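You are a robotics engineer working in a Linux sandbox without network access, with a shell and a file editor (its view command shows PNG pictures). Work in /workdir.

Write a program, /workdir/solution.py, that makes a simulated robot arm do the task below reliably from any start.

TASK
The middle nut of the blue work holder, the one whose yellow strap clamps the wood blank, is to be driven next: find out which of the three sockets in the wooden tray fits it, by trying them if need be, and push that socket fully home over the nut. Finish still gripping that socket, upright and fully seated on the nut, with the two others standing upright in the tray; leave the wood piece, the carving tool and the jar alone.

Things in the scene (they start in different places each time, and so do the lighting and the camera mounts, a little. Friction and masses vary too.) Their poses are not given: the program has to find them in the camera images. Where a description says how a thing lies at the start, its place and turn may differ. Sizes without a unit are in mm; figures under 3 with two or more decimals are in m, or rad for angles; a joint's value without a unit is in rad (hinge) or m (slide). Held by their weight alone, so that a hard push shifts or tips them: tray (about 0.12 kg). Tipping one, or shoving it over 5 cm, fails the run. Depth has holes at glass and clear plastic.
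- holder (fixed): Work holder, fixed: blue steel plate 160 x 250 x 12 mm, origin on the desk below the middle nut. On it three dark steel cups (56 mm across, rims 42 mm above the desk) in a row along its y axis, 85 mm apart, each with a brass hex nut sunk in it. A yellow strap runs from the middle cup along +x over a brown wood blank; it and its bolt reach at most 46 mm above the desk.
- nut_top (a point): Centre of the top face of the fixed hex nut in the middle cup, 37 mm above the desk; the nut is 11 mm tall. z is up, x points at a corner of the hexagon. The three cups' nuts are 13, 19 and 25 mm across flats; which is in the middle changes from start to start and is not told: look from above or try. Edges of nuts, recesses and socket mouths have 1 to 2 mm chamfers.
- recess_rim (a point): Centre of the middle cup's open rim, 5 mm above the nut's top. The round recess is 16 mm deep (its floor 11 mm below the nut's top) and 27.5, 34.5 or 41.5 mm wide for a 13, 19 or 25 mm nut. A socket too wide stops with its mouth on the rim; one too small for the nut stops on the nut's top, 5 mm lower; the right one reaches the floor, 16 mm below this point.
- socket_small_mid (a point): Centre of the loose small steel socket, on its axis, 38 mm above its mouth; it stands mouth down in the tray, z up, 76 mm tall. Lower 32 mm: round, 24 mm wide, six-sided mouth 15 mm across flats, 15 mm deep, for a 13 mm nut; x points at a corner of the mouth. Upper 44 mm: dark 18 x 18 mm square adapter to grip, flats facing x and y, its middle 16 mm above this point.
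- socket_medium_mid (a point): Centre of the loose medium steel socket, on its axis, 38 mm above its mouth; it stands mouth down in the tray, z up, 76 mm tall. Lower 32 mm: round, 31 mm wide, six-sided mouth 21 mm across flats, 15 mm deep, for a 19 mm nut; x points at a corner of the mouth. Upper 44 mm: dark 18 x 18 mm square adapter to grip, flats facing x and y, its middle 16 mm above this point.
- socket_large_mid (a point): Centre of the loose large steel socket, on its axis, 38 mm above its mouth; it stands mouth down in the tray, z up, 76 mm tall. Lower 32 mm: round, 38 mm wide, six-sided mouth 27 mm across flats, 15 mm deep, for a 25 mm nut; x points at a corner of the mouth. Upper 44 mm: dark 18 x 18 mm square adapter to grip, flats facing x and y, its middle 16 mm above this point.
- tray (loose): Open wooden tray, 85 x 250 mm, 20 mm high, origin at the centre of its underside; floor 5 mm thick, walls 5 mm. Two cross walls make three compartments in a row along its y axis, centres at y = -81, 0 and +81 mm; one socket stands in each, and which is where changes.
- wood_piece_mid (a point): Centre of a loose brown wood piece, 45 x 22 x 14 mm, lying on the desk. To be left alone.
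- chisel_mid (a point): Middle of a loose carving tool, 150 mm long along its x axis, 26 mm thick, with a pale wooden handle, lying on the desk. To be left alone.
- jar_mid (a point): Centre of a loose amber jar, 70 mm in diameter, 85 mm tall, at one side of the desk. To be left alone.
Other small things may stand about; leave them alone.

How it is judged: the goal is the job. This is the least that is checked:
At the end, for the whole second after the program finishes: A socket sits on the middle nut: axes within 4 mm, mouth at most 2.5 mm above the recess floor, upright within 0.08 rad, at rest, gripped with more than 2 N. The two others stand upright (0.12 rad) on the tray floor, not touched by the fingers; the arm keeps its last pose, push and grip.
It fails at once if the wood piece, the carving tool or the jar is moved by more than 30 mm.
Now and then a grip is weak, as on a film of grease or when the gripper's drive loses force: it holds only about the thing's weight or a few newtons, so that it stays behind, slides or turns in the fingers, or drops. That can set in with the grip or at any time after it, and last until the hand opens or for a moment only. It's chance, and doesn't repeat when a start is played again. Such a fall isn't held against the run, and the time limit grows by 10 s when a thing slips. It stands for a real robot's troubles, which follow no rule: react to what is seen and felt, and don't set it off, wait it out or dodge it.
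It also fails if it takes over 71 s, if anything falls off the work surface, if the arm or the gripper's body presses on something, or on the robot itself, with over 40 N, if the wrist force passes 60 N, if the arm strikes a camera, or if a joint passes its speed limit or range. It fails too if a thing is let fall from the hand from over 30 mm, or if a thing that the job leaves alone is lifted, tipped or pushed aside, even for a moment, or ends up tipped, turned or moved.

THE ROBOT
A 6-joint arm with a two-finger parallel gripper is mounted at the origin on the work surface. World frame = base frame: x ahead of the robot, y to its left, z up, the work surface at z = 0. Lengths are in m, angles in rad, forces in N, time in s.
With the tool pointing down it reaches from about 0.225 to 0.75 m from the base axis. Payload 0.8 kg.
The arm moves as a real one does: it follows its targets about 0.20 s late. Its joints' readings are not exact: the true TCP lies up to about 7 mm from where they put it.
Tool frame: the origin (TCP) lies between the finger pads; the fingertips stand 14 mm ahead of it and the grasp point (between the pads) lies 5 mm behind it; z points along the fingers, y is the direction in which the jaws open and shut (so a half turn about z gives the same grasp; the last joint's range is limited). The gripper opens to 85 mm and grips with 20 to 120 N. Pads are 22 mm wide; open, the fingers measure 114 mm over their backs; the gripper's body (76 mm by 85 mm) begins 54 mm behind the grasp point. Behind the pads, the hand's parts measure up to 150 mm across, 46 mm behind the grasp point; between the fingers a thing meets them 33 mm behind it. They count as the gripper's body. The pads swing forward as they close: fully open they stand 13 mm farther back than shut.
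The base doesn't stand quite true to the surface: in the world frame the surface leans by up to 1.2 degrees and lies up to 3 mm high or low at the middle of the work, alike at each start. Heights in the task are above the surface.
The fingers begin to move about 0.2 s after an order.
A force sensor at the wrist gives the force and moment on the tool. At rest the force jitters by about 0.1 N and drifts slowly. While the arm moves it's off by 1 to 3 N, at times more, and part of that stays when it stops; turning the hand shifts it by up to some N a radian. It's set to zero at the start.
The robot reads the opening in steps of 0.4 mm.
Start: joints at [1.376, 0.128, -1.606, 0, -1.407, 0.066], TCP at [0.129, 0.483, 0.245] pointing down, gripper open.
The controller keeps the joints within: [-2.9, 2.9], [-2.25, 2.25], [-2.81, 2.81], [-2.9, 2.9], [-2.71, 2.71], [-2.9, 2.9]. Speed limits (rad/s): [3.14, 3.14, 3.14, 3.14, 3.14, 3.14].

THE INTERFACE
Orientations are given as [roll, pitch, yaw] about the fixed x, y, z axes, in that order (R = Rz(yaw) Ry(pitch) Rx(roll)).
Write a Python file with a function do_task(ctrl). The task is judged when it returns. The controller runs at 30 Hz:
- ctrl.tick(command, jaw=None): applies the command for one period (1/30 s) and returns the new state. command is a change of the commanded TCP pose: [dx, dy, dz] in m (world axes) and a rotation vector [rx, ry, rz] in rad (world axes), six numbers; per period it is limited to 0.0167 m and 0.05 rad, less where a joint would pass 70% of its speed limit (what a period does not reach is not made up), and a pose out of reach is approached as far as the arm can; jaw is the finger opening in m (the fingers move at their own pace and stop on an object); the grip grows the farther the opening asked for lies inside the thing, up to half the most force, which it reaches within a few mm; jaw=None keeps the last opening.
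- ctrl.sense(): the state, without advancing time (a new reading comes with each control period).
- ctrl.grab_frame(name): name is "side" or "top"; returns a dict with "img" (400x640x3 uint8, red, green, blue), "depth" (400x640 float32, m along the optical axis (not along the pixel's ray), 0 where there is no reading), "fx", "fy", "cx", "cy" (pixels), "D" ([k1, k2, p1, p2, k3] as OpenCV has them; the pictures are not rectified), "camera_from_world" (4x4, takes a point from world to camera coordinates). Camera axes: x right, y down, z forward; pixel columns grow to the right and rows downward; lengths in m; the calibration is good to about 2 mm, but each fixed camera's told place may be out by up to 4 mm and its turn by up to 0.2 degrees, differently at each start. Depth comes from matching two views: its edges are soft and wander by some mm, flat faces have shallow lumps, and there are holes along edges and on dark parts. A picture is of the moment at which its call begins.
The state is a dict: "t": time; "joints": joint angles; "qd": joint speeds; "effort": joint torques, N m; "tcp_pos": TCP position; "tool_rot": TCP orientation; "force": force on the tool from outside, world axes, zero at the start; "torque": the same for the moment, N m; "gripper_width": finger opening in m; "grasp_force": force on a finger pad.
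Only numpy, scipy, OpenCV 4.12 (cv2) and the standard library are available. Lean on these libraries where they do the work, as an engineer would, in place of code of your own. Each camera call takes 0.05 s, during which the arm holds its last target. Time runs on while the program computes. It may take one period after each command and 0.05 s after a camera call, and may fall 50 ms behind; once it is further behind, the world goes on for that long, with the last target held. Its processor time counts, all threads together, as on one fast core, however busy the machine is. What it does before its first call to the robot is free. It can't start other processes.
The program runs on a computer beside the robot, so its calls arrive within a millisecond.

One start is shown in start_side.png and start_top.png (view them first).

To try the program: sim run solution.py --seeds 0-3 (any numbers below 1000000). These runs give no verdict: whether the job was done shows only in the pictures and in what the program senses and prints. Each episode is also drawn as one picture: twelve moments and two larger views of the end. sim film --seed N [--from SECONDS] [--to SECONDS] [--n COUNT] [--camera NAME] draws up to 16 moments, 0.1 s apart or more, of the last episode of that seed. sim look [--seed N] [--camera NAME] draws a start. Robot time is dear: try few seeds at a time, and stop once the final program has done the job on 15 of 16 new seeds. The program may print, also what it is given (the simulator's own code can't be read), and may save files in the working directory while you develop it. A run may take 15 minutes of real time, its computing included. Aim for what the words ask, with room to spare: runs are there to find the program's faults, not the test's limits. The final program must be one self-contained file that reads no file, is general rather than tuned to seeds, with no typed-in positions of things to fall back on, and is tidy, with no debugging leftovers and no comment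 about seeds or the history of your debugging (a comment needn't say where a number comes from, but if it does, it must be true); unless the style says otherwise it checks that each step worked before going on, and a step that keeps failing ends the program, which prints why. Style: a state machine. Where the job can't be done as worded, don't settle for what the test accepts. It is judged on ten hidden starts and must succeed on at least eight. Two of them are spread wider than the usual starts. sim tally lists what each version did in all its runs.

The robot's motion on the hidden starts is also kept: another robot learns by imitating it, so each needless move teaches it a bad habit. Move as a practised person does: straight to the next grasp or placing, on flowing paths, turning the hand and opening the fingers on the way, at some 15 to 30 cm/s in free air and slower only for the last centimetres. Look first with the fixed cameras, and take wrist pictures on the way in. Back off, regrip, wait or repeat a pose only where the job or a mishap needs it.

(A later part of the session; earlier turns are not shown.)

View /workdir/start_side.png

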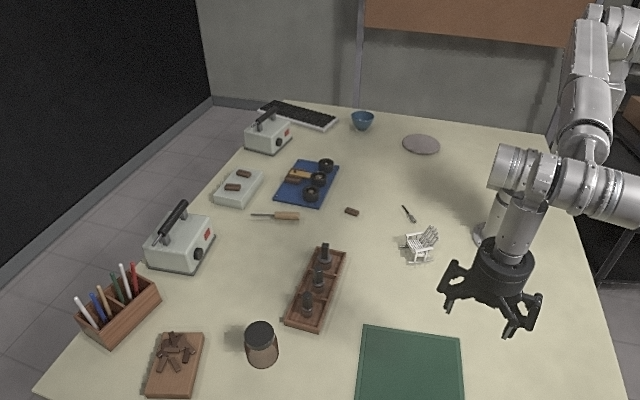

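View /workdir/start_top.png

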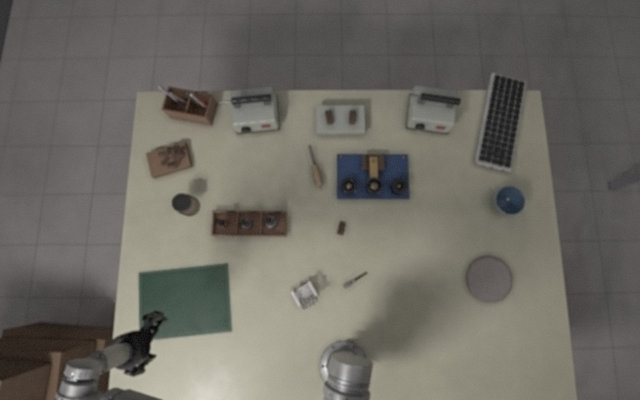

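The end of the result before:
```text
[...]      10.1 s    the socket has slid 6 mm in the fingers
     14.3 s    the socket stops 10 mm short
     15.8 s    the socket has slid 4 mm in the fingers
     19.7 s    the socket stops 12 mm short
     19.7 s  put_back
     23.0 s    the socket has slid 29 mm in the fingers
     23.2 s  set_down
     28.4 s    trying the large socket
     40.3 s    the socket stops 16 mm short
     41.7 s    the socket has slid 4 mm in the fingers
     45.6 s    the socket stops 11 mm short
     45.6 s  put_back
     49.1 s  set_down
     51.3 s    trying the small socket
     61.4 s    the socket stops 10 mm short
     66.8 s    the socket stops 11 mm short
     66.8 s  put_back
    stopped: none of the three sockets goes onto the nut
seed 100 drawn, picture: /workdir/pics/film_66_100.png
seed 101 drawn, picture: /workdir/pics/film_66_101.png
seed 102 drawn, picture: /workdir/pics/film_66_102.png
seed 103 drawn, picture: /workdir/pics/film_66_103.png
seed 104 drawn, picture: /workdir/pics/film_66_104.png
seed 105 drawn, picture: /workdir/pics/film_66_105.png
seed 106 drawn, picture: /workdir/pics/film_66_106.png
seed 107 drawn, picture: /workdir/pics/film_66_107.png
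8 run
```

```bash
cd /workdir; wc -l solution.py; cat solution.py | head -480
```

```bash
cd /workdir; sed -n '481,1100p' solution.py
```

View /workdir/pics/film_66_107.png

```text
1021 solution.py
"""Put the socket that fits on the middle nut of the work holder.

The fixed cameras tell the sizes of nuts and sockets and where they are: simple solid models are
drawn and matched to the pictures. The side camera also sights the hand on its way in, since the
joints don't tell its place well enough. The last millimetres are done by feel.

Things are placed in the desk frame: the side camera's world, levelled so that the desk is z = 0.
"""
import itertools
import time
from collections import Counter, deque
from dataclasses import dataclass

import cv2
import numpy as np
from scipy import ndimage
from scipy.optimize import least_squares
from scipy.spatial.transform import Rotation

cv2.setNumThreads(1)
MM = 1e-3
DT = 1 / 30
UP = np.array([0.0, 0.0, 1.0])

# Sizes are numbered 0, 1, 2.
SIZE_NAMES = ("small", "medium", "large")
SOCKET_RADIUS = np.array([12.0, 15.5, 19.0]) * MM
RECESS_RADIUS = np.array([13.75, 17.25, 20.75]) * MM
NUT_FLATS = np.array([13.0, 19.0, 25.0]) * MM
SOCKET_HEIGHT, SHOULDER_HEIGHT = 76 * MM, 32 * MM
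TRAY_FLOOR, TRAY_PITCH = 5 * MM, 81 * MM
PLATE_HEIGHT, FLOOR_HEIGHT, NUT_HEIGHT, RIM_HEIGHT = 12 * MM, 26 * MM, 37 * MM, 42 * MM
CUP_RADIUS, CUP_PITCH = 28 * MM, 85 * MM
WORK_AREA = np.array([[x, y, 0] for x in (0.2, 0.85) for y in (-0.6, 0.6)])

GRIP_HEIGHT = 49 * MM                   # TCP above the mouth: the fingertips end just over the shoulder
APPROACH = 80 * MM                      # the straight way down onto a socket
OPEN_JAW, SHUT_JAW = 44 * MM, 6 * MM
HELD_WIDTHS = (12 * MM, 28 * MM)        # the adapter is 18 mm across its flats, 25.5 across its corners
FIRM_GRIP = 25.0                        # N on a pad
CRUISE_SPEED, TURN_SPEED = 0.28, 1.1    # m/s, rad/s
LAST_JOINT_RANGE = 2.55                 # rad, with room to spare


class Failure(Exception):
    """The job cannot be completed; the message says why."""


class Mishap(Exception):
    """A step has gone wrong in a way that another state can mend."""

    def __init__(self, reason, remedy):
        super().__init__(reason)
        self.remedy = remedy


def unit(v):
    return v / np.linalg.norm(v)


def wrap(angle, period):
    return (angle + period / 2) % period - period / 2


def pose(position, rotation):
    matrix = np.eye(4)
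    matrix[:3, :3], matrix[:3, 3] = rotation, position
    return matrix


def flat_pose(x, y, yaw=0.0, z=0.0):
    c, s = np.cos(yaw), np.sin(yaw)
    return pose((x, y, z), [[c, -s, 0], [s, c, 0], [0, 0, 1]])


def transform(matrix, points):
    return points @ matrix[:3, :3].T + matrix[:3, 3]


# ---------------------------------------------------------------- pictures

class View:
    """The mean of a few frames of one camera."""

    # Blur of the optics in pixels, then strength and width of the camera's sharpening.
    OPTICS = {"top": (0.95, 0.0, 1.0), "side": (0.7, 2.0, 0.8)}
    BRIGHTNESS_AND_TINTS = np.array([[0.3, 1.0, -0.15], [0.59, -0.8, -0.35], [0.11, -0.2, 0.5]], np.float32)

    def __init__(self, name, frames, desk_from_world=np.eye(4)):
        f = frames[0]
        self.name, self.frames = name, frames
        self.K = np.array([[f["fx"], 0, f["cx"]], [0, f["fy"], f["cy"]], [0, 0, 1]])
        self.D = np.asarray(f["D"], float)
        self.desk_from_world = desk_from_world
        self.to_desk = desk_from_world @ np.linalg.inv(f["camera_from_world"])
        self.from_desk = np.linalg.inv(self.to_desk)
        self.eye = self.to_desk[:3, 3]

    def levelled(self):
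        """The same view in a frame in which the desk, as this camera sees it, is z = 0."""
        rows, columns = self.window(WORK_AREA, 0)
        p = self.cloud(np.s_[rows.start:rows.stop:2, columns.start:columns.stop:2]).reshape(-1, 3)
        p = p[(abs(p[:, 2]) < 0.03) & (abs(p[:, 0] - 0.5) < 0.27) & (abs(p[:, 1]) < 0.45)]
        a = np.c_[p[:, :2], np.ones(len(p))]
        near = np.ones(len(p), bool)
        for tolerance in np.array([10, 6, 4, 4, 4]) * MM:
            plane = np.linalg.lstsq(a[near], p[near, 2], rcond=None)[0]
            near = abs(a @ plane - p[:, 2]) < tolerance
        lean = Rotation.from_rotvec([-plane[1], plane[0], 0]).as_matrix()
        return View(self.name, self.frames, pose((0, 0, -plane[2]), lean))

    def rgb(self, window):
        return np.mean([f["img"][window] for f in self.frames], 0, dtype=np.float32)

    def image(self, window):
        """Brightness and two tints, with part of the gamma undone so that edges blur evenly."""
        return (self.rgb(window) ** 1.5 / 15) @ self.BRIGHTNESS_AND_TINTS

    def depth(self, window):
        """Mean depth, NaN where no frame has a reading."""
        depths = np.array([f["depth"][window] for f in self.frames])
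        readings = np.sum(depths > 0, 0)
        return depths.sum(0) / np.where(readings, readings, np.nan)

    def project(self, points):
        p = transform(self.from_desk, points)
        p = p[..., :2] / p[..., 2:]
        r2 = np.sum(p * p, -1, keepdims=True)
        k1, k2, _, _, k3 = self.D
        return p * (1 + r2 * (k1 + r2 * (k2 + r2 * k3))) * self.K[[0, 1], [0, 1]] + self.K[:2, 2]

    def window(self, points, margin):
        """Rows and columns of the box around some points."""
        uv = self.project(points)
        size = np.array(self.frames[0]["depth"].shape[::-1])
        lo = np.clip(uv.min(0) - margin, 0, size - 2).astype(int)
        hi = np.clip(uv.max(0) + margin + 1, lo + 2, size).astype(int)
        return np.s_[lo[1]:hi[1], lo[0]:hi[0]]

    def rays(self, window):
        """Direction of each pixel, scaled to unit depth."""
        v, u = np.mgrid[window]
        xy = cv2.undistortPoints(np.stack([u, v], -1).reshape(-1, 1, 2).astype(np.float32), self.K, self.D)
        return np.dstack([xy.reshape(*u.shape, 2), np.ones(u.shape)]) @ self.to_desk[:3, :3].T

    def cloud(self, window):
        return self.eye + self.rays(window) * self.depth(window)[..., None]

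    def axes(self, point):
        """Rows: right and up in the picture at a point, and away from the camera."""
        away = unit(point - self.eye)
        right = unit(np.cross(away, UP))
        return np.array([right, np.cross(right, away), away])

    def blur(self, image):
        sigma, gain, width = self.OPTICS[self.name]
        image = cv2.GaussianBlur(image, (0, 0), sigma)
        return cv2.addWeighted(image, 1 + gain, cv2.GaussianBlur(image, (0, 0), width), -gain, 0) if gain else image


class Solid:
    """A convex prism along z. Faces with the same label are taken to have the same colour."""

    def __init__(self, outline, bottom, top, name, shades=4, layer=1):
        n = len(outline)
        i = np.arange(n)
        j = (i + 1) % n
        edge = outline[j] - outline
        self.vertices = np.c_[np.tile(outline, (2, 1)), np.repeat([bottom, top], n)]
        self.faces = list(np.c_[i, j, j + n, i + n]) + [i, i + n]
        self.normals = np.vstack([np.c_[edge[:, 1], -edge[:, 0], np.zeros(n)], -UP, UP])
        self.anchors = np.r_[i, 0, n]
        self.labels = [(name, k * shades // n) for k in range(n)] + [(name, "cap")] * 2
        self.layer = layer


def placed(solids, where):
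    """A model is a list of parts, each a solid and its pose."""
    return [(solid, where) for solid in solids]


def moved(parts, matrix):
    return [(solid, matrix @ where) for solid, where in parts]


def corners(parts):
    return np.vstack([transform(where, solid.vertices) for solid, where in parts])


class Patch:
    """The piece of a picture around a model, to be compared with drawings of it.

    Only the model's shape counts: each face gets the colour that suits the picture best. What the
    model leaves uncovered has one colour too, or is taken from a view of the scene without it."""

    def __init__(self, view, around, margin, still=(), empty=None, softness=0.6, fineness=4):
        self.view, self.softness, self.fineness = view, softness, fineness
        window = view.window(corners(around), margin)
        self.image = view.image(window)
        self.empty = None if empty is None else empty.image(window)
        self.shape = self.image.shape[:2]
        self.origin = np.array([window[1].start, window[0].start])
        self.pixel = np.arange(np.prod(self.shape)).reshape(self.shape).repeat(fineness, 0).repeat(fineness, 1)
        self.still = self.outlines(still)

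    def outlines(self, parts):
        """Per solid: its place in the drawing order and its visible faces as (label, polygon)."""
        drawn = []
        for solid, where in parts:
            points = transform(where, solid.vertices)
            uv = self.view.project(points) - self.origin + 0.5
            if np.any(uv.max(0) < 0) or np.any(uv.min(0) > self.shape[::-1]):
                continue
            uv = np.round(uv * self.fineness * 16 - 8).astype(np.int32)
            facing = np.sum((solid.normals @ where[:3, :3].T) * (self.view.eye - points[solid.anchors]), 1) > 0
            drawn.append(((solid.layer, -np.linalg.norm(points.mean(0) - self.view.eye)),
                          [(solid.labels[k], uv[solid.faces[k]]) for k in np.flatnonzero(facing)]))
        return drawn

    def detail(self, image):
        """The picture without its slow changes of light, one row per pixel."""
        fine = cv2.GaussianBlur(image, (0, 0), self.softness)
        return (fine - cv2.blur(fine, (int(4 * self.softness) * 2 + 1,) * 2)).reshape(-1, image.shape[2])

    def residual(self, parts):
        canvas = np.zeros(self.pixel.shape, np.uint8)
        index = {}
        for _, faces in sorted(self.still + self.outlines(parts), key=lambda d: d[0]):
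            for label, polygon in faces:
                cv2.fillConvexPoly(canvas, polygon, index.setdefault(label, len(index) + 1), shift=4)
        n = len(index) + 1
        cover = np.bincount((self.pixel * n + canvas).ravel(), minlength=np.prod(self.shape) * n)
        cover = self.view.blur(cover.astype(np.float32).reshape(*self.shape, n) / self.fineness ** 2)
        cover = cover.reshape(*self.shape, n)
        target = self.image if self.empty is None else self.image - cover[..., :1] * self.empty
        cover, target = self.detail(cover), self.detail(target)
        # Faces of one solid are held near to one colour, or slivers could explain any edge.
        owner = np.array([""] + [name for name, _ in index])
        kin = owner[:, None] == owner
        prior = 0.103 * np.eye(n) - 0.1 * kin / kin.sum(1)
        error = cover @ np.linalg.solve(cover.T @ cover + prior, cover.T @ target).astype(np.float32) - target
        # Shadows and things outside the model count for less than their square.
        return (error / np.sqrt(np.sqrt(1 + np.mean(error ** 2, 1, keepdims=True) / 9))).ravel()


def fit(residual, start, steps, rounds):
    """Least squares with finite differences wide enough for drawn pictures. Returns values and cost."""
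    start, steps = np.asarray(start, float), np.asarray(steps, float)

    def value(u):
        return residual(start + u * steps)

    def slopes(u):
        return np.transpose([value(u + e) - value(u - e) for e in np.eye(len(u)) / 2])

    result = least_squares(value, np.zeros(len(start)), slopes, x_scale=4.0, max_nfev=rounds, ftol=1e-3)
    return start + result.x * steps, result.cost


def fit_flat(view, model, start):
    """(x, y, yaw) of a model that lies on the desk, first roughly, then finely."""
    for softness, step, rounds in ((1.5, 3 * MM, 4), (0.7, 1.5 * MM, 2)):
        patch = Patch(view, moved(model, flat_pose(*start)), 5, softness=softness, fineness=3)
        start, _ = fit(lambda x: patch.residual(moved(model, flat_pose(*x))), start, [step, step, 10 * step], rounds)
    return start


# ---------------------------------------------------------------- models

def box(x0, x1, y0, y1):
    return np.array([[x0, y0], [x1, y0], [x1, y1], [x0, y1]]) * MM


def circle(radius, n=20):
    """A polygon with the circle's area."""
    step = 2 * np.pi / n
    return np.c_[np.cos(np.arange(n) * step), np.sin(np.arange(n) * step)] * radius * np.sqrt(step / np.sin(step))


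def tray_model():
    walls = [box(x, x + 5, y, y + 250 / 3) for x in (-42.5, 37.5) for y in np.arange(3) * 250 / 3 - 125]
    walls += [box(-37.5, 37.5, y, y + 5) for y in (-125, -43, 38, 120)]
    floor = Solid(box(-42.5, 42.5, -125, 125), 0, TRAY_FLOOR, "floor", layer=0)
    floor.labels[:4] = [("wall", k) for k in range(4)]
    return placed([floor] + [Solid(w, TRAY_FLOOR, 20 * MM, "wall") for w in walls], np.eye(4))


def socket_model(size):
    """Round part and adapter. Both look a little slimmer in the pictures than they are."""
    name = SIZE_NAMES[size]
    return (Solid(circle(SOCKET_RADIUS[size] - 0.4 * MM), 0, SHOULDER_HEIGHT, name + " body", shades=5),
            Solid(circle(SOCKET_RADIUS[size] - 0.8 * MM), SHOULDER_HEIGHT, SHOULDER_HEIGHT, name + " shoulder", 1, 1.5),
            Solid(box(-8.3, 8.3, -8.3, 8.3), SHOULDER_HEIGHT, SOCKET_HEIGHT, name + " adapter", layer=2))


def plate_model():
    return placed([Solid(box(-38, 122, -125, 125), 0, PLATE_HEIGHT, "plate", layer=0),
                   Solid(box(62, 111, -36, 36), PLATE_HEIGHT, 34 * MM, "blank", layer=0.3),
                   Solid(box(29, 103, -13, 13), 34 * MM, 39.5 * MM, "strap", layer=0.6)], np.eye(4))


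def cup_model(place, size):
    """The cup at place 0, 1 or 2 along the holder, with a nut of the given size."""
    return placed([Solid(circle(CUP_RADIUS), PLATE_HEIGHT, RIM_HEIGHT, f"cup {place}", shades=5),
                   Solid(circle(RECESS_RADIUS[size]), RIM_HEIGHT, RIM_HEIGHT, f"recess {place}", 1, 2),
                   Solid(circle(NUT_FLATS[size] * 0.525), NUT_HEIGHT, NUT_HEIGHT, f"nut {place}", 1, 3)],
                  flat_pose(0, (place - 1) * CUP_PITCH))


def holder_model(sizes):
    return sum((cup_model(place, size) for place, size in enumerate(sizes)), plate_model())


def hand_model(opening):
    """The gripper in the tool frame: a round body and two four-bar fingers. Numbers are in mm."""
    def link(a, b, radius):
        ends = np.vstack([a + circle(radius, 8), b + circle(radius, 8)]).astype(np.float32)
        return cv2.convexHull(ends)[:, 0] * MM

    gap = opening / MM / 2
    inner, outer = np.array([13.2, -87.7]), np.array([30.6, -93.7])
    swing = np.arccos((gap + 7.5 - inner[0]) / 57.5)
    knuckle = inner + 57.5 * np.array([np.cos(swing), np.sin(swing)])
    heel = knuckle + (18, -6.5)
    elbow = outer + 31.8 * np.array([np.cos(swing - 1.0), np.sin(swing - 1.0)])
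    finger = [(link(outer, elbow, 5.3), 4.5, "hand"), (link(elbow, heel, 5.2), 11.4, "hand"),
              (link(inner, knuckle, 4.9), 13.8, "hand"), (link(heel, knuckle, 4.9), 7.3, "hand"),
              (box(gap + 6, gap + 12.5, knuckle[1], knuckle[1] + 35), 8, "hand"),
              (box(gap, gap + 6.6, knuckle[1] + 7, knuckle[1] + 41.3), 11, "pad")]
    parts = placed([Solid(circle(18.8 * MM), -0.2, -0.16, "wrist", shades=10, layer=6),
                    Solid(circle(36.4 * MM), -0.16, -0.105, "hand", layer=5),
                    Solid(box(-18.7, 18.7, -28.7, 28.7), -0.105, -0.068, "hand", layer=4)], np.eye(4))
    sideways = pose((0, 0, 0), [[0, 0, 1], [1, 0, 0], [0, 1, 0]])
    for outline, half_width, name in finger:
        solid = Solid(outline, -half_width * MM, half_width * MM, name, shades=1, layer=3)
        parts += [(solid, flat_pose(0, 0, turn) @ sideways) for turn in (0, np.pi)]
    return parts


SOCKET_SOLIDS = [socket_model(size) for size in range(3)]


@dataclass
class Socket:
    """A standing socket: the centre of its mouth and the turn of its adapter."""
    size: int
    mouth: np.ndarray
    yaw: float = 0.6

    def model(self, shift=(0, 0), yaw=None):
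        *round_part, adapter = SOCKET_SOLIDS[self.size]
        x, y = self.mouth[:2] + shift
        return (placed(round_part, flat_pose(x, y, 0, self.mouth[2]))
                + placed([adapter], flat_pose(x, y, self.yaw if yaw is None else yaw, self.mouth[2])))


# ---------------------------------------------------------------- finding things

def spot_holder(cloud):
    """Rough (x, y, yaw) of the holder: where its relief matches a height map of the desk."""
    cell, reach = 7 * MM, 24
    p = cloud[np.isfinite(cloud[..., 2])]
    edges = [np.arange(WORK_AREA[0, k] - 0.1, WORK_AREA[-1, k] + 0.1, cell) for k in (0, 1)]
    total, count = (np.histogram2d(p[:, 0], p[:, 1], edges, weights=w)[0] for w in (np.clip(p[:, 2], 0, 0.06), None))
    heights = (total / np.maximum(count, 1) / MM).astype(np.float32)
    x, y = np.mgrid[-reach:reach + 1, -reach:reach + 1] * cell / MM
    relief = np.where((abs(x - 42) < 80) & (abs(y) < 125), 12, 0)
    relief[(abs(x - 87) < 25) & (abs(y) < 36) | (abs(x - 60) < 40) & (abs(y) < 13)] = 36
    relief[np.hypot(x, np.minimum(abs(y), abs(abs(y) - 85))) < 28] = 38
    layers = np.dstack([relief, (abs(x - 42) < 95) & (abs(y) < 140)]).astype(np.float32)

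    def match(degrees):
        turn = cv2.getRotationMatrix2D((reach, reach), float(degrees), 1)
        model, near = cv2.split(cv2.warpAffine(layers, turn, x.shape))
        squares = (cv2.matchTemplate(heights ** 2, near, cv2.TM_CCORR)
                   - 2 * cv2.matchTemplate(heights, model, cv2.TM_CCORR) + np.sum(model ** 2))
        least, _, (j, i), _ = cv2.minMaxLoc(squares / near.sum())
        return least, edges[0][i + reach] + cell / 2, edges[1][j + reach] + cell / 2, degrees

    rough = min(map(match, range(-90, 91, 12)))[3]
    mean_square, *centre, degrees = min(map(match, range(rough - 6, rough + 7, 3)))
    if mean_square > 9 ** 2:
        raise Failure("the work holder is not to be seen")
    return np.r_[centre, np.radians(degrees)]


def spot_posts(cloud, tallest=0.095):
    """Top of every slim thing that is about as tall as a standing socket."""
    labels, _ = ndimage.label(cloud[..., 2] > 55 * MM)
    posts = []
    for blob in ndimage.value_indices(labels, ignore_value=0).values():
        p = cloud[blob]
        top = p[:, 2].max()
        if 10 < len(p) < 150 and 0.066 < top < tallest:
            posts.append(np.r_[p[p[:, 2] > top - 12 * MM, :2].mean(0), top])
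    return np.reshape(posts, (-1, 3))


def spot_tray(cloud):
    """Rough (x, y, yaw) of the tray, and (x, y) of its three sockets."""
    def misfit(row):
        return np.linalg.norm(row[0] + row[2] - 2 * row[1]) / 2 + abs(np.linalg.norm(row[2] - row[0]) - 2 * TRAY_PITCH)

    rows = [np.array(row) for row in itertools.permutations(spot_posts(cloud)[:, :2], 3) if row[0][1] < row[2][1]]
    if not rows or min(map(misfit, rows)) > 0.07:
        raise Failure("no row of three standing sockets is to be seen")
    row = min(rows, key=misfit)
    dx, dy = row[2] - row[0]
    start = np.r_[row.mean(0), np.arctan2(-dx, dy)]
    p = cloud[(cloud[..., 2] > 9 * MM) & (cloud[..., 2] < 22 * MM)]
    p = p[np.all(abs(transform(np.linalg.inv(flat_pose(*start)), p)[:, :2]) < (0.07, 0.15), 1)]
    p = p[np.linalg.norm(p[:, None, :2] - row, axis=2).min(1) > 26 * MM]

    def off_walls(x):
        u, v, _ = abs(transform(np.linalg.inv(flat_pose(*x)), p)).T
        return np.min([abs(u - 0.04), abs(v - 0.0405), abs(v - 0.1225)], 0)

    return least_squares(off_walls, start, loss="cauchy", f_scale=4 * MM, x_scale=[MM, MM, 0.01], max_nfev=15).x, row


def socket_sizes(top, tray, places):
    """Rank the sockets by how much of the brown tray floor they hide from above."""
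    window = top.window(corners(moved(tray_model(), flat_pose(*tray))), 2)
    rays, rgb = top.rays(window), top.rgb(window)
    points = top.eye + rays * (28 * MM - top.eye[2]) / rays[..., 2:]
    inside = np.all(abs(transform(np.linalg.inv(flat_pose(*tray)), points)[..., :2]) < (0.036, 0.118), -1)
    redness = (rgb @ (1, -0.7, -0.3) / (rgb.sum(2) + 1))[inside]
    steel, wood = np.percentile(redness, (1, 60))
    grey = np.clip(2 * (wood - redness) / (wood - steel) - 0.4, 0, 1)
    areas = [grey[np.linalg.norm(points[inside][:, :2] - place, axis=1) < 26 * MM].sum() for place in places]
    return np.argsort(np.argsort(areas))


def nut_sizes(top, holder):
    """The sizes of the three nuts, each used once, that match the picture best."""
    where = flat_pose(*holder)
    cost = np.zeros((3, 3))
    for place in range(3):
        patch = Patch(top, moved(cup_model(place, 0), where), 0, moved(plate_model(), where))
        for size in range(3):
            cup = moved(cup_model(place, size), where)
            cost[place, size] = fit(lambda d: patch.residual(moved(cup, flat_pose(*d))), (0, 0), (MM, MM), 3)[1]
    return min(itertools.permutations(range(3)), key=lambda sizes: np.log(cost[range(3), sizes]).sum())


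def centre_on_cups(view, holder, nuts):
    """The holder's (x, y, yaw), with its place taken from the cups alone."""
    where = flat_pose(*holder)
    cups = [moved(cup_model(place, size), where) for place, size in enumerate(nuts)]
    patches = [Patch(view, cup, 2, moved(plate_model(), where), fineness=6) for cup in cups]
    shift, _ = fit(lambda d: np.concatenate([p.residual(moved(sum(cups, []), flat_pose(*d))) for p in patches]),
                   (0, 0), (1.2 * MM, 1.2 * MM), 4)
    return holder + np.r_[shift, 0]


def range_error(view, tool):
    """How much farther from the camera the gripper's round body is than at this tool pose."""
    window = view.window(transform(tool, np.array([[0, 0, -0.16], [0, 0, -0.118]])), 20)
    to_tool = np.linalg.inv(tool)
    eye, rays = transform(to_tool, view.eye), view.rays(window) @ to_tool[:3, :3].T
    a, b = np.sum(rays[..., :2] ** 2, -1), rays[..., :2] @ eye[:2]
    squared_miss = eye[:2] @ eye[:2] - b * b / a
    depth = -b / a - np.sqrt(np.maximum(0.0375 ** 2 - squared_miss, 0) / a)
    z = eye[2] + depth * rays[..., 2]
    error = (view.depth(window) - depth) * np.linalg.norm(rays, axis=-1)
    error = error[(squared_miss < 0.028 ** 2) & (z > -0.156) & (z < -0.12) & (abs(error) < 0.025)]
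    return np.median(error) if len(error) > 30 else None


class Scene:
    """What the two cameras show of holder, tray and sockets before the arm moves."""

    def __init__(self, top, side):
        self.top, self.side = top, side = top.levelled(), side.levelled()
        self.cloud = top.cloud(top.window(WORK_AREA, 0))

        holder_from_top = fit_flat(top, holder_model((1, 1, 1)), spot_holder(self.cloud))
        self.nuts = nut_sizes(top, holder_from_top)
        self.holder = centre_on_cups(side, fit_flat(side, holder_model(self.nuts), holder_from_top), self.nuts)
```

```text
        tray_from_top, places = spot_tray(self.cloud)
        sizes = socket_sizes(top, tray_from_top, places)
        self.sockets = sorted((Socket(size, np.r_[place, TRAY_FLOOR]) for size, place in zip(sizes, places)),
                              key=lambda s: s.size)
        contents = moved(sum((s.model() for s in self.sockets), []), np.linalg.inv(flat_pose(*tray_from_top)))
        self.tray = fit_flat(side, tray_model() + contents, tray_from_top)
        self.top_shift = (tray_from_top - self.tray)[:2]
        if max(np.linalg.norm(self.top_shift), np.linalg.norm((holder_from_top - self.holder)[:2])) > 20 * MM:
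            raise Failure("the two cameras disagree on where tray and holder are")
        for socket in self.sockets:
            socket.mouth[:2] -= self.top_shift
        posts = spot_posts(self.cloud, 0.125) - np.r_[self.top_shift, 0]
        self.other_posts = posts[np.linalg.norm(posts[:, :2] - self.tray[:2], axis=1) > 0.125]

    def surroundings(self, socket):
        return sum((s.model() for s in self.sockets if s is not socket),
                   moved(tray_model(), flat_pose(*self.tray)) + moved(holder_model(self.nuts), flat_pose(*self.holder)))

    def measure(self, socket, top, side):
        """Refine a standing socket's place and find the turn of its adapter."""
        views = ((top, self.top_shift), (side, np.zeros(2)))    # each with its shift from the desk frame
        still = self.surroundings(socket)

        def comparison(margin, softness):
            patches = [(Patch(view, socket.model(s), margin, moved(still, flat_pose(*s)), None, softness, 8), s)
                       for view, s in views]
            return lambda d, yaw=None: np.concatenate([p.residual(socket.model(s + d, yaw)) for p, s in patches])

        socket.mouth[:2] += fit(comparison(4, 1.0), (0, 0), (2 * MM, 2 * MM), 4)[0]
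        residual = comparison(2, 0.5)
        yaws = np.radians(np.arange(0, 90, 7.5))
        shifts, costs = zip(*(fit(lambda d: residual(d, yaw), (0, 0), (1.2 * MM, 1.2 * MM), 2) for yaw in yaws))
        weights = (min(costs) / np.array(costs)) ** 40
        socket.yaw = np.angle(weights @ np.exp(4j * yaws)) / 4
        socket.mouth[:2] += weights @ shifts / weights.sum()

    def support_height(self, top_of_socket):
        """Height of what a socket stands on, from the rough place of its top."""
        x, y, _ = transform(np.linalg.inv(flat_pose(*self.tray)), top_of_socket)
        if abs(x) < 0.04 and abs(y) < 0.122:
            return TRAY_FLOOR
        heights = (0, PLATE_HEIGHT, FLOOR_HEIGHT, NUT_HEIGHT, RIM_HEIGHT)
        return min(heights, key=lambda h: abs(h + SOCKET_HEIGHT - top_of_socket[2]))

    def find_again(self, socket, top, side):
        """Find a socket that has left the hand, and see that the two others still stand."""
        cloud = top.cloud(top.window(WORK_AREA, 0))
        posts = spot_posts(cloud, 0.125) - np.r_[self.top_shift, 0]
        for other in self.sockets:
            if other is not socket:
                distance = np.linalg.norm(posts[:, :2] - other.mouth[:2], axis=1)
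                if distance.min(initial=1) > 30 * MM:
                    raise Failure(f"the {SIZE_NAMES[other.size]} socket no longer stands in its place")
                other.mouth[:2] = posts[distance.argmin(), :2]
                posts = np.delete(posts, distance.argmin(), 0)
        posts = [p for p in posts if np.all(np.linalg.norm(self.other_posts[:, :2] - p[:2], axis=1) > 20 * MM)]
        if not posts:
            raise Failure("the socket that slipped is not standing anywhere")
        post = min(posts, key=lambda p: np.linalg.norm(p[:2] - socket.mouth[:2]))
        socket.mouth = np.r_[post[:2], self.support_height(post)]
        self.measure(socket, top, side)

    def clear_height(self, start, end, vacated):
        """Height at which the socket from the vacated place passes over everything between two points."""
        p = self.cloud[self.cloud[..., 2] > 0.03]
        along = np.clip((p[:, :2] - start[:2]) @ (end - start)[:2] / max(np.sum((end - start)[:2] ** 2), 1e-6), 0, 1)
        aside = np.linalg.norm(p[:, :2] - start[:2] - along[:, None] * (end - start)[:2], axis=1)
        in_the_way = (aside < 0.05) & (np.linalg.norm(p[:, :2] - vacated[:2], axis=1) > 0.028)
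        return p[in_the_way, 2].max(initial=0.046) + 16 * MM


# ---------------------------------------------------------------- moving

class Arm:
    """Drives the hand's (x, y, z, yaw) by smooth strokes, which add up where they overlap."""

    def __init__(self, ctrl):
        self.ctrl = ctrl
        self.state = ctrl.sense()
        self.target = np.r_[self.state["tcp_pos"], self.state["tool_rot"][2]]
        self.last_step = np.zeros(4)
        self.strokes = []
        self.jaw = None
        self.checks = []                    # called after each period; they raise a Mishap
        self.wrenches = deque([np.zeros(6)], maxlen=8)
        self.clock = 0.0
        self.ticked_at = time.process_time()

    @property
    def position(self):
        return np.asarray(self.state["tcp_pos"])

    @property
    def goal(self):
        """Where the strokes under way will leave the target."""
        return self.target + sum(stroke.sum(0) for stroke in self.strokes)

    def holds(self):
        return HELD_WIDTHS[0] < self.state["gripper_width"] < HELD_WIDTHS[1]

    def grips_firmly(self):
        return self.holds() and self.state["grasp_force"] > FIRM_GRIP

    def stroke(self, change, speed=CRUISE_SPEED, ramp=0.4, start=0.0):
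        """Add a move that speeds up and slows down over `ramp` seconds. Returns its end by the clock."""
        cruise = max(np.linalg.norm(change[:3]) / speed, abs(change[3]) / TURN_SPEED, ramp)
        shape = np.convolve(np.ones(round(cruise / DT)), np.hanning(round(ramp / DT) + 2)[1:-1])
        shape = np.r_[np.zeros(max(round((start - self.clock) / DT), 0)), shape / shape.sum()]
        self.strokes.append(np.outer(shape, change))
        return self.clock + len(shape) * DT

    def brake(self):
        self.strokes = [np.outer(np.linspace(1, 0, 8)[1:], self.last_step)]

    def recoil(self):
        """Drop all strokes and take the target back to the height at which the hand is."""
        self.strokes = [np.outer([0.5, 0.5], np.r_[0, 0, self.position[2] - self.target[2], 0])]

    def tick(self, nudge=np.zeros(4)):
        self.last_step = step = nudge + sum(stroke[0] for stroke in self.strokes)
        self.strokes = [stroke[1:] for stroke in self.strokes if len(stroke) > 1]
        self.target = self.target + step
        self.clock += DT
        self.state = self.ctrl.tick(np.r_[step[:3], 0, 0, step[3]], self.jaw)
        self.ticked_at = time.process_time()
        self.wrenches.append(np.r_[self.state["force"], self.state["torque"]])
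        for check in self.checks:
            check()

    def keep_moving(self):
        """To be called often during long computations."""
        if time.process_time() - self.ticked_at > 0.7 * DT:
            self.tick()

    def run(self, until=np.inf):
        """Go on until the strokes are done, or until a time by the clock."""
        while self.strokes and self.clock < until:
            self.tick()

    def wait(self, seconds, done=lambda: False):
        for _ in range(round(seconds / DT)):
            self.tick()
            if done():
                break


class Press:
    """Pushes the held socket down and gives way to forces from the side and to twist."""

    STIFFNESS = 5.0         # the arm's vertical spring, in N per mm that the target lies below the hand
    MOUTH_LEVER = 0.23      # from the force sensor down to the socket's mouth

    def __init__(self, arm, zero):
        self.arm, self.zero = arm, zero
        self.wrench = np.zeros(6)
        self.heights = []

    def slower_than(self, speed, seconds=0.17):
        """Whether the socket bears on something and has lately sunk more slowly than this."""
        n = round(seconds / DT)
        if len(self.heights) <= n or self.wrench[2] <= 4:
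            return False
        return self.heights[-1 - n] - self.heights[-1] < speed * seconds

    def lopsided_support(self, radius):
        """Towards the socket's edge that lies on a flat surface, or None if it isn't held up that way."""
        fx, fy, fz, mx, my, _ = self.wrench
        point = np.array([-my - self.MOUTH_LEVER * fx, mx - self.MOUTH_LEVER * fy]) / max(fz, 1)
        return unit(point) if np.hypot(fx, fy) < 0.5 * fz and np.linalg.norm(point) > 0.4 * radius else None

    def step(self, force=15.0, slide=None, turn=0.0):
        """One period of pushing, with a direction to slide in or a turning speed added."""
        arm = self.arm
        lead = arm.target[:3] - arm.position
        sideways, twist = np.linalg.norm(self.wrench[:2]), self.wrench[5]
        if slide is not None:
            across = 0.3 * (4.5 * MM * slide - lead[:2])
        elif self.wrench[:2] @ lead[:2] < -2 * MM * sideways:
            across = -0.2 * lead[:2]            # the arm's spring is wound up against the force
        else:
            across = self.wrench[:2] * max(sideways - 0.7, 0) / max(sideways, 0.7) * 1.2 * MM * DT
        borne = 0.35 if turn else 0.04
        untwist = np.clip(3 * (twist - np.clip(twist, -borne, borne)), -0.25, 0.25)
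        sink = np.clip(-force / self.STIFFNESS * MM - lead[2], -0.8 * MM, 0.8 * MM * (self.wrench[2] > 2))
        arm.tick(np.r_[across, sink, (turn + untwist) * DT])
        self.wrench += 0.4 * (arm.wrenches[-1] - self.zero - self.wrench)
        self.heights.append(arm.position[2])


class HandEye:
    """Keeps track, with the side camera, of how far the hand is from where the joints put it."""

    NEARER = 1.4 * MM       # a held socket tends to be this much nearer the camera than it seems

    def __init__(self, arm, empty):
        self.arm, self.empty = arm, empty
        self.error = np.zeros(3)
        self.roll = 0.0
        self.ranges = []

    def to_robot(self, point):
        """What the joints must read for the TCP to be at a point of the desk frame."""
        return transform(np.linalg.inv(self.empty.desk_from_world), point - self.error)

    def tcp(self):
        return transform(self.empty.desk_from_world, self.arm.position) + self.error

    def compare(self, patch, parts):
        self.arm.keep_moving()
        return patch.residual(parts)

    def sight(self):
        """Take a picture on the move and update the error. Returns the view, the hand and its TCP."""
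        self.arm.tick()
        state = self.arm.state
        view = View("side", [self.arm.ctrl.grab_frame("side")], self.empty.desk_from_world)
        self.arm.tick()
        told = view.desk_from_world @ pose(state["tcp_pos"], Rotation.from_euler("xyz", state["tool_rot"]).as_matrix())
        axes = view.axes(told[:3, 3] + 0.08 * UP)
        hand = hand_model(state["gripper_width"])
        right, up, away = axes @ self.error

        def tool(x):
            roll = Rotation.from_rotvec(x[2] * axes[2]).as_matrix()
            return pose(told[:3, 3] + np.r_[x[:2], away] @ axes, roll @ told[:3, :3])

        x = np.array([right, up, self.roll])
        for softness, step, rounds in ((1.5, 3 * MM, 3), (0.7, 1.5 * MM, 2))[bool(self.ranges):]:
            patch = Patch(view, moved(hand, tool(x)), 6, empty=self.empty, softness=softness, fineness=3)
            x, _ = fit(lambda x: self.compare(patch, moved(hand, tool(x))), x, (step, step, 10 * step), rounds)
        farther = range_error(view, tool(x))
        if np.linalg.norm(x[:2]) < 25 * MM:
            if farther is not None:
                self.ranges.append(away + farther)
                away = np.mean(self.ranges)
            self.error, self.roll = np.r_[x[:2], away] @ axes, x[2]
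        return view, moved(hand, tool(x)), tool(x)[:3, 3]

    def sight_held(self, held):
        """Sight the hand, and return how far the socket in it is to one side and down from its due place."""
        view, hand, tcp = self.sight()
        socket = Socket(held.size, tcp + held.mouth, self.arm.target[3]).model()
        right = view.axes(tcp)[0]

        def shifted(d):
            return moved(socket, pose(d[0] * right - d[1] * UP, np.eye(3)))

        patch = Patch(view, socket[:2] + shifted((0, 30 * MM)), 4, hand, self.empty, 0.8, 5)
        drop = min(np.arange(0, 31, 5) * MM, key=lambda d: np.sum(self.compare(patch, shifted((0, d))) ** 2))
        (aside, drop), _ = fit(lambda d: self.compare(patch, shifted(d)), (0, drop), (1.5 * MM, 1.5 * MM), 3)
        return aside * right - self.NEARER * np.cross(UP, right), drop


# ---------------------------------------------------------------- the job

class Job:
    """The state machine. Each state does one step, checks it and returns the next state."""

    MOST_VISITS = 6

    def __init__(self, ctrl):
        self.ctrl = ctrl
        self.arm = Arm(ctrl)
        self.scene = self.eye = None
        self.socket = None          # the socket being tried, where it last stood
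        self.home = None            # its place in the tray
        self.held = None            # the same socket as it was gripped, relative to the TCP
        self.slipped = 0.0          # how far it has been seen to slide down in the fingers
        self.zero = None            # the force sensor's reading just before contact
        self.stops = {}             # by size: the lowest height reached in each failed attempt at seating

    def run(self):
        state, visits, trouble = self.look, Counter(), None
        while state:
            visits[state] += 1
            if visits[state] > self.MOST_VISITS:
                raise Failure(f"'{state.__name__}' keeps failing: {trouble}")
            self.note(state.__name__)
            self.arm.checks = []
            try:
                state = state()
            except Mishap as mishap:
                self.note(f"  {mishap}")
                trouble, state = mishap, mishap.remedy

    def note(self, text):
        print(f"{self.ctrl.sense()['t']:5.1f} s  {text}")

    # -- shared pieces

    def frames(self, name):
        return [self.ctrl.grab_frame(name) for _ in range(4)]

    def aim(self, point):
        """Bend the strokes under way so that they end with the TCP at a point of the desk frame."""
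        self.arm.stroke(np.r_[self.eye.to_robot(point) - self.arm.goal[:3], 0], ramp=0.17)

    def mouth_height(self):
        """Of the held socket, if it sits in the fingers as it was gripped."""
        return (self.eye.tcp() + self.held.mouth)[2]

    def ruled_out(self, size):
        return len(self.stops.get(size, ())) >= 2

    def near_floor(self):
        return self.mouth_height() - self.slipped < FLOOR_HEIGHT + 5.5 * MM

    def check_firm(self):
        if not self.arm.grips_firmly():
            self.arm.recoil()
            raise Mishap("the grip has gone weak in lifting", self.set_down)

    def check_held(self):
        if not self.arm.holds():
            self.arm.brake()
            raise Mishap("the socket has slipped out of the fingers", self.find)

    def bump_check(self, remedy):
        def check():
            if self.arm.wrenches[-1][2] - self.arm.wrenches[0][2] > 6:
                self.arm.recoil()
                raise Mishap("touched something on the way down", remedy)
        return check

    def choose(self, size):
        self.socket = self.scene.sockets[size]
        self.scene.measure(self.socket, self.scene.top, self.scene.side)
        self.home = self.socket.mouth.copy()
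        self.note(f"  trying the {SIZE_NAMES[size]} socket")

    def grip_yaw(self):
        """Jaws on the adapter's flats, across the tray, with the least turn that the last joint allows."""
        across = self.scene.tray[2] + np.pi / 2
        yaws = across + wrap(self.socket.yaw - across, np.pi / 2) + np.pi * np.array([-1, 0, 1])
        bearings = np.array([np.arctan2(p[1], p[0]) for p in (self.socket.mouth, self.scene.holder)])
        allowed = [yaw for yaw in yaws if np.all(abs(bearings - yaw) < LAST_JOINT_RANGE)]
        return min(allowed, key=lambda yaw: abs(yaw - self.arm.goal[3]))

    def open_jaws(self, opening=OPEN_JAW):
        self.arm.jaw = opening
        self.arm.wait(1.0, lambda: self.arm.state["gripper_width"] > opening - 4 * MM)

    def shut_jaws(self):
        self.arm.jaw = SHUT_JAW
        self.arm.wait(0.9, self.arm.grips_firmly)
        self.arm.wait(2 * DT)

    def bring_over(self, spot, remedy):
        """Carry the socket, clear of everything, until its mouth is just over a spot."""
        arm, eye = self.arm, self.eye
        arm.checks = [self.check_held]
        start = eye.tcp() + self.held.mouth
        from_rest = np.linalg.norm(start - self.socket.mouth) < 5 * MM
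        over = spot + 6 * MM * UP
        height = max(self.scene.clear_height(start, over, self.home) + self.slipped, start[2])
        lifted = arm.stroke(np.r_[(height - start[2]) * UP, 0], speed=0.2, ramp=0.3)
        arrival = arm.stroke(np.r_[eye.to_robot(np.r_[over[:2], height] - self.held.mouth) - arm.goal[:3], 0],
                             start=lifted - 0.3)
        if from_rest:
            arm.checks.append(self.check_firm)
            arm.run(until=lifted - 0.25)
            arm.checks.pop()
        arm.run(until=arrival - 0.45)

        eye.ranges.clear()
        asides, drops = [], []

        def sight():
            aside, drop = eye.sight_held(self.held)
            asides.append(aside)
            drops.append(drop)
            self.slipped = np.median(drops) if np.median(drops) > 4 * MM else 0.0

        sight()
        descent = height - over[2] - self.slipped
        fast = arm.stroke(np.r_[-max(descent - 20 * MM, 0) * UP, 0], speed=0.15, ramp=0.25, start=arrival - 0.3)
        end = arm.stroke(np.r_[-min(descent, 20 * MM) * UP, 0], speed=0.05, ramp=0.25,
                         start=fast - 0.3 if descent > 20 * MM else arrival - 0.3)
        self.zero = np.mean(arm.wrenches, 0)
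        arm.checks.append(self.bump_check(remedy))
        while len(drops) < 3 or arm.clock < end - 0.35:
            sight()
            self.aim(over - self.held.mouth - np.median(asides, 0) + self.slipped * UP)
        if self.slipped:
            self.note(f"  the socket has slid {self.slipped / MM:.0f} mm in the fingers")
        arm.run(until=max(end, arm.clock + 0.15))
        self.zero = np.mean(list(arm.wrenches)[-5:], 0)

    # -- states

    def look(self):
        try:
            self.scene = Scene(View("top", self.frames("top")), View("side", self.frames("side")))
        except Failure as failure:
            raise Mishap(str(failure), self.look)
        self.eye = HandEye(self.arm, self.scene.side)
        self.choose(self.scene.nuts[1])
        return self.reach

    def reach(self):
        arm, eye = self.arm, self.eye
        grip_point = self.socket.mouth + GRIP_HEIGHT * UP
        arm.jaw = OPEN_JAW
        arrival = arm.stroke(np.r_[eye.to_robot(grip_point + APPROACH * UP), self.grip_yaw()] - arm.goal, ramp=0.5)
        end = arm.stroke(np.r_[-APPROACH * UP, 0], speed=0.11, start=arrival - 0.3)
        arm.run(until=arrival - 0.35)
        eye.ranges.clear()
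        arm.checks = [self.bump_check(self.find)]
        while arm.clock < end - 0.45:
            eye.sight()
            self.aim(grip_point)
        arm.run()
        return self.grip

    def grip(self):
        arm = self.arm
        self.zero = np.mean(arm.wrenches, 0)
        self.shut_jaws()
        if not arm.holds():
            raise Mishap("the fingers have missed the adapter", self.find)
        if not arm.grips_firmly():
            self.open_jaws()
            raise Mishap("the grip is weak", self.grip)
        jaws = flat_pose(0, 0, arm.target[3])[:3, 1]
        offset = self.socket.mouth - self.eye.tcp()
        self.held, self.slipped = Socket(self.socket.size, offset - (offset @ jaws) * jaws), 0.0
        return self.carry

    def carry(self):
        self.bring_over(np.r_[self.scene.holder[:2], RIM_HEIGHT], self.seat)
        return self.seat

    def seat(self):
        """Press; slide off the rim away from the edge that lies on it; turn until the hexagons meet."""
        arm, size = self.arm, self.held.size
        arm.checks = [self.check_held]
        press = Press(arm, self.zero)
        first_yaw = arm.target[3]
        direction = np.sign(np.arctan2(arm.position[1], arm.position[0]) - first_yaw)   # eases the last joint
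        stopped, turning_heights, deadline = False, [], arm.clock + 8
        while abs(arm.target[3] - first_yaw) < np.radians(75) and arm.clock < deadline:
            stopped = press.slower_than((6 if stopped else 2) * MM)
            if not stopped:
                press.step()
                continue
            if self.mouth_height() < FLOOR_HEIGHT + 2.5 * MM:
                return self.push_home
            if not arm.grips_firmly():
                raise Mishap("the grip has gone weak", self.regrip)
            # Where the height leaves doubt: on the floor, unlike on the nut's corners, turning doesn't change it.
            level = len(turning_heights) >= 20 and np.ptp(turning_heights[-20:]) < 0.3 * MM
            if self.near_floor() and (level or abs(press.wrench[5]) > 0.5):
                return self.push_home
            edge = press.lopsided_support(SOCKET_RADIUS[size])
            if edge is not None and self.mouth_height() - self.slipped > NUT_HEIGHT + 1.5 * MM:
                press.step(force=11, slide=-edge)
            else:
                press.step(turn=direction * 0.55)
                turning_heights.append(arm.position[2])

        lowest = self.mouth_height() - self.slipped + min(press.heights) - arm.position[2]
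        self.stops.setdefault(size, []).append(lowest)
        raise Mishap(f"the socket stops {(lowest - FLOOR_HEIGHT) / MM:.0f} mm short",
                     self.put_back if self.ruled_out(size) else self.carry)

    def push_home(self):
        """Lean on the socket until it no longer binds or sinks, then keep a lighter push."""
        arm = self.arm
        arm.checks = [self.check_held]
        press = Press(arm, self.zero)
        deadline = arm.clock + 3
        while arm.clock < deadline and not (press.slower_than(0.6 * MM, 0.3) and abs(press.wrench[5]) < 0.08):
            press.step(force=20)
        if not (press.slower_than(0.6 * MM, 0.3) and self.near_floor()):
            raise Mishap("the socket is not home", self.seat)
        for _ in range(8):
            press.step(force=10)
        if not arm.grips_firmly():
            raise Mishap("the grip has gone weak", self.regrip)
        self.note(f"  at rest, mouth {(self.mouth_height() - self.slipped) / MM:.1f} mm above the desk "
                  f"(the floor is at {FLOOR_HEIGHT / MM:.0f}), pushed with {press.wrench[2]:.0f} N, "
                  f"gripped with {arm.state['grasp_force']:.0f} N at {arm.state['gripper_width'] / MM:.1f} mm")
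        return None

    def regrip(self):
        """Let the socket go where it stands on the cup and take hold of it afresh."""
        self.arm.recoil()
        self.open_jaws(self.arm.state["gripper_width"] + 8 * MM)
        self.shut_jaws()
        return self.seat

    def put_back(self):
        if len(self.stops) == 3:
            raise Failure("none of the three sockets goes onto the nut")
        self.bring_over(self.home, self.set_down)
        self.socket.mouth = self.home
        return self.set_down

    def set_down(self):
        """Stand the socket down; then grip it afresh or, if it doesn't fit, choose another."""
        arm, size = self.arm, self.held.size
        arm.checks = [self.check_held]
        press = Press(arm, self.zero)
        deadline = arm.clock + 6
        while not press.slower_than(2 * MM):
            press.step(force=13)
            if arm.clock > deadline:
                raise Failure("the socket does not come down on anything")
        arm.checks = []
        arm.recoil()
        self.open_jaws()
        self.socket.yaw = arm.target[3]
        if not self.ruled_out(size):
            arm.stroke(np.r_[(self.socket.mouth[2] + GRIP_HEIGHT - self.eye.tcp()[2]) * UP, 0], speed=0.05, ramp=0.2)
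            arm.run()
            return self.grip
        arm.stroke(np.r_[APPROACH * UP, 0], speed=0.2, ramp=0.3)
        arm.run()
        stopped_on_rim = min(self.stops[size]) > (RIM_HEIGHT + NUT_HEIGHT) / 2
        wanted = size - 1 if stopped_on_rim else size + 1
        self.choose(min((other for other in range(3) if other not in self.stops), key=lambda s: abs(s - wanted)))
        return self.reach

    def find(self):
        """Draw the arm back out of the top camera's view, and look for the socket."""
        arm = self.arm
        self.open_jaws()
        lifted = arm.stroke(np.r_[0, 0, max(0.16 - arm.goal[2], 0), 0], speed=0.2, ramp=0.3)
        arm.stroke(np.r_[unit(arm.goal[:2]) * 0.31 - arm.goal[:2], 0, 0], start=lifted - 0.3)
        arm.run()
        top, side = (View(v.name, self.frames(v.name), v.desk_from_world) for v in (self.scene.top, self.scene.side))
        self.scene.find_again(self.socket, top, side)
        return self.reach


def do_task(ctrl):
    try:
        Job(ctrl).run()
        print("done: the socket is seated on the middle nut")
    except Failure as failure:
        print(f"stopped: {failure}")
```

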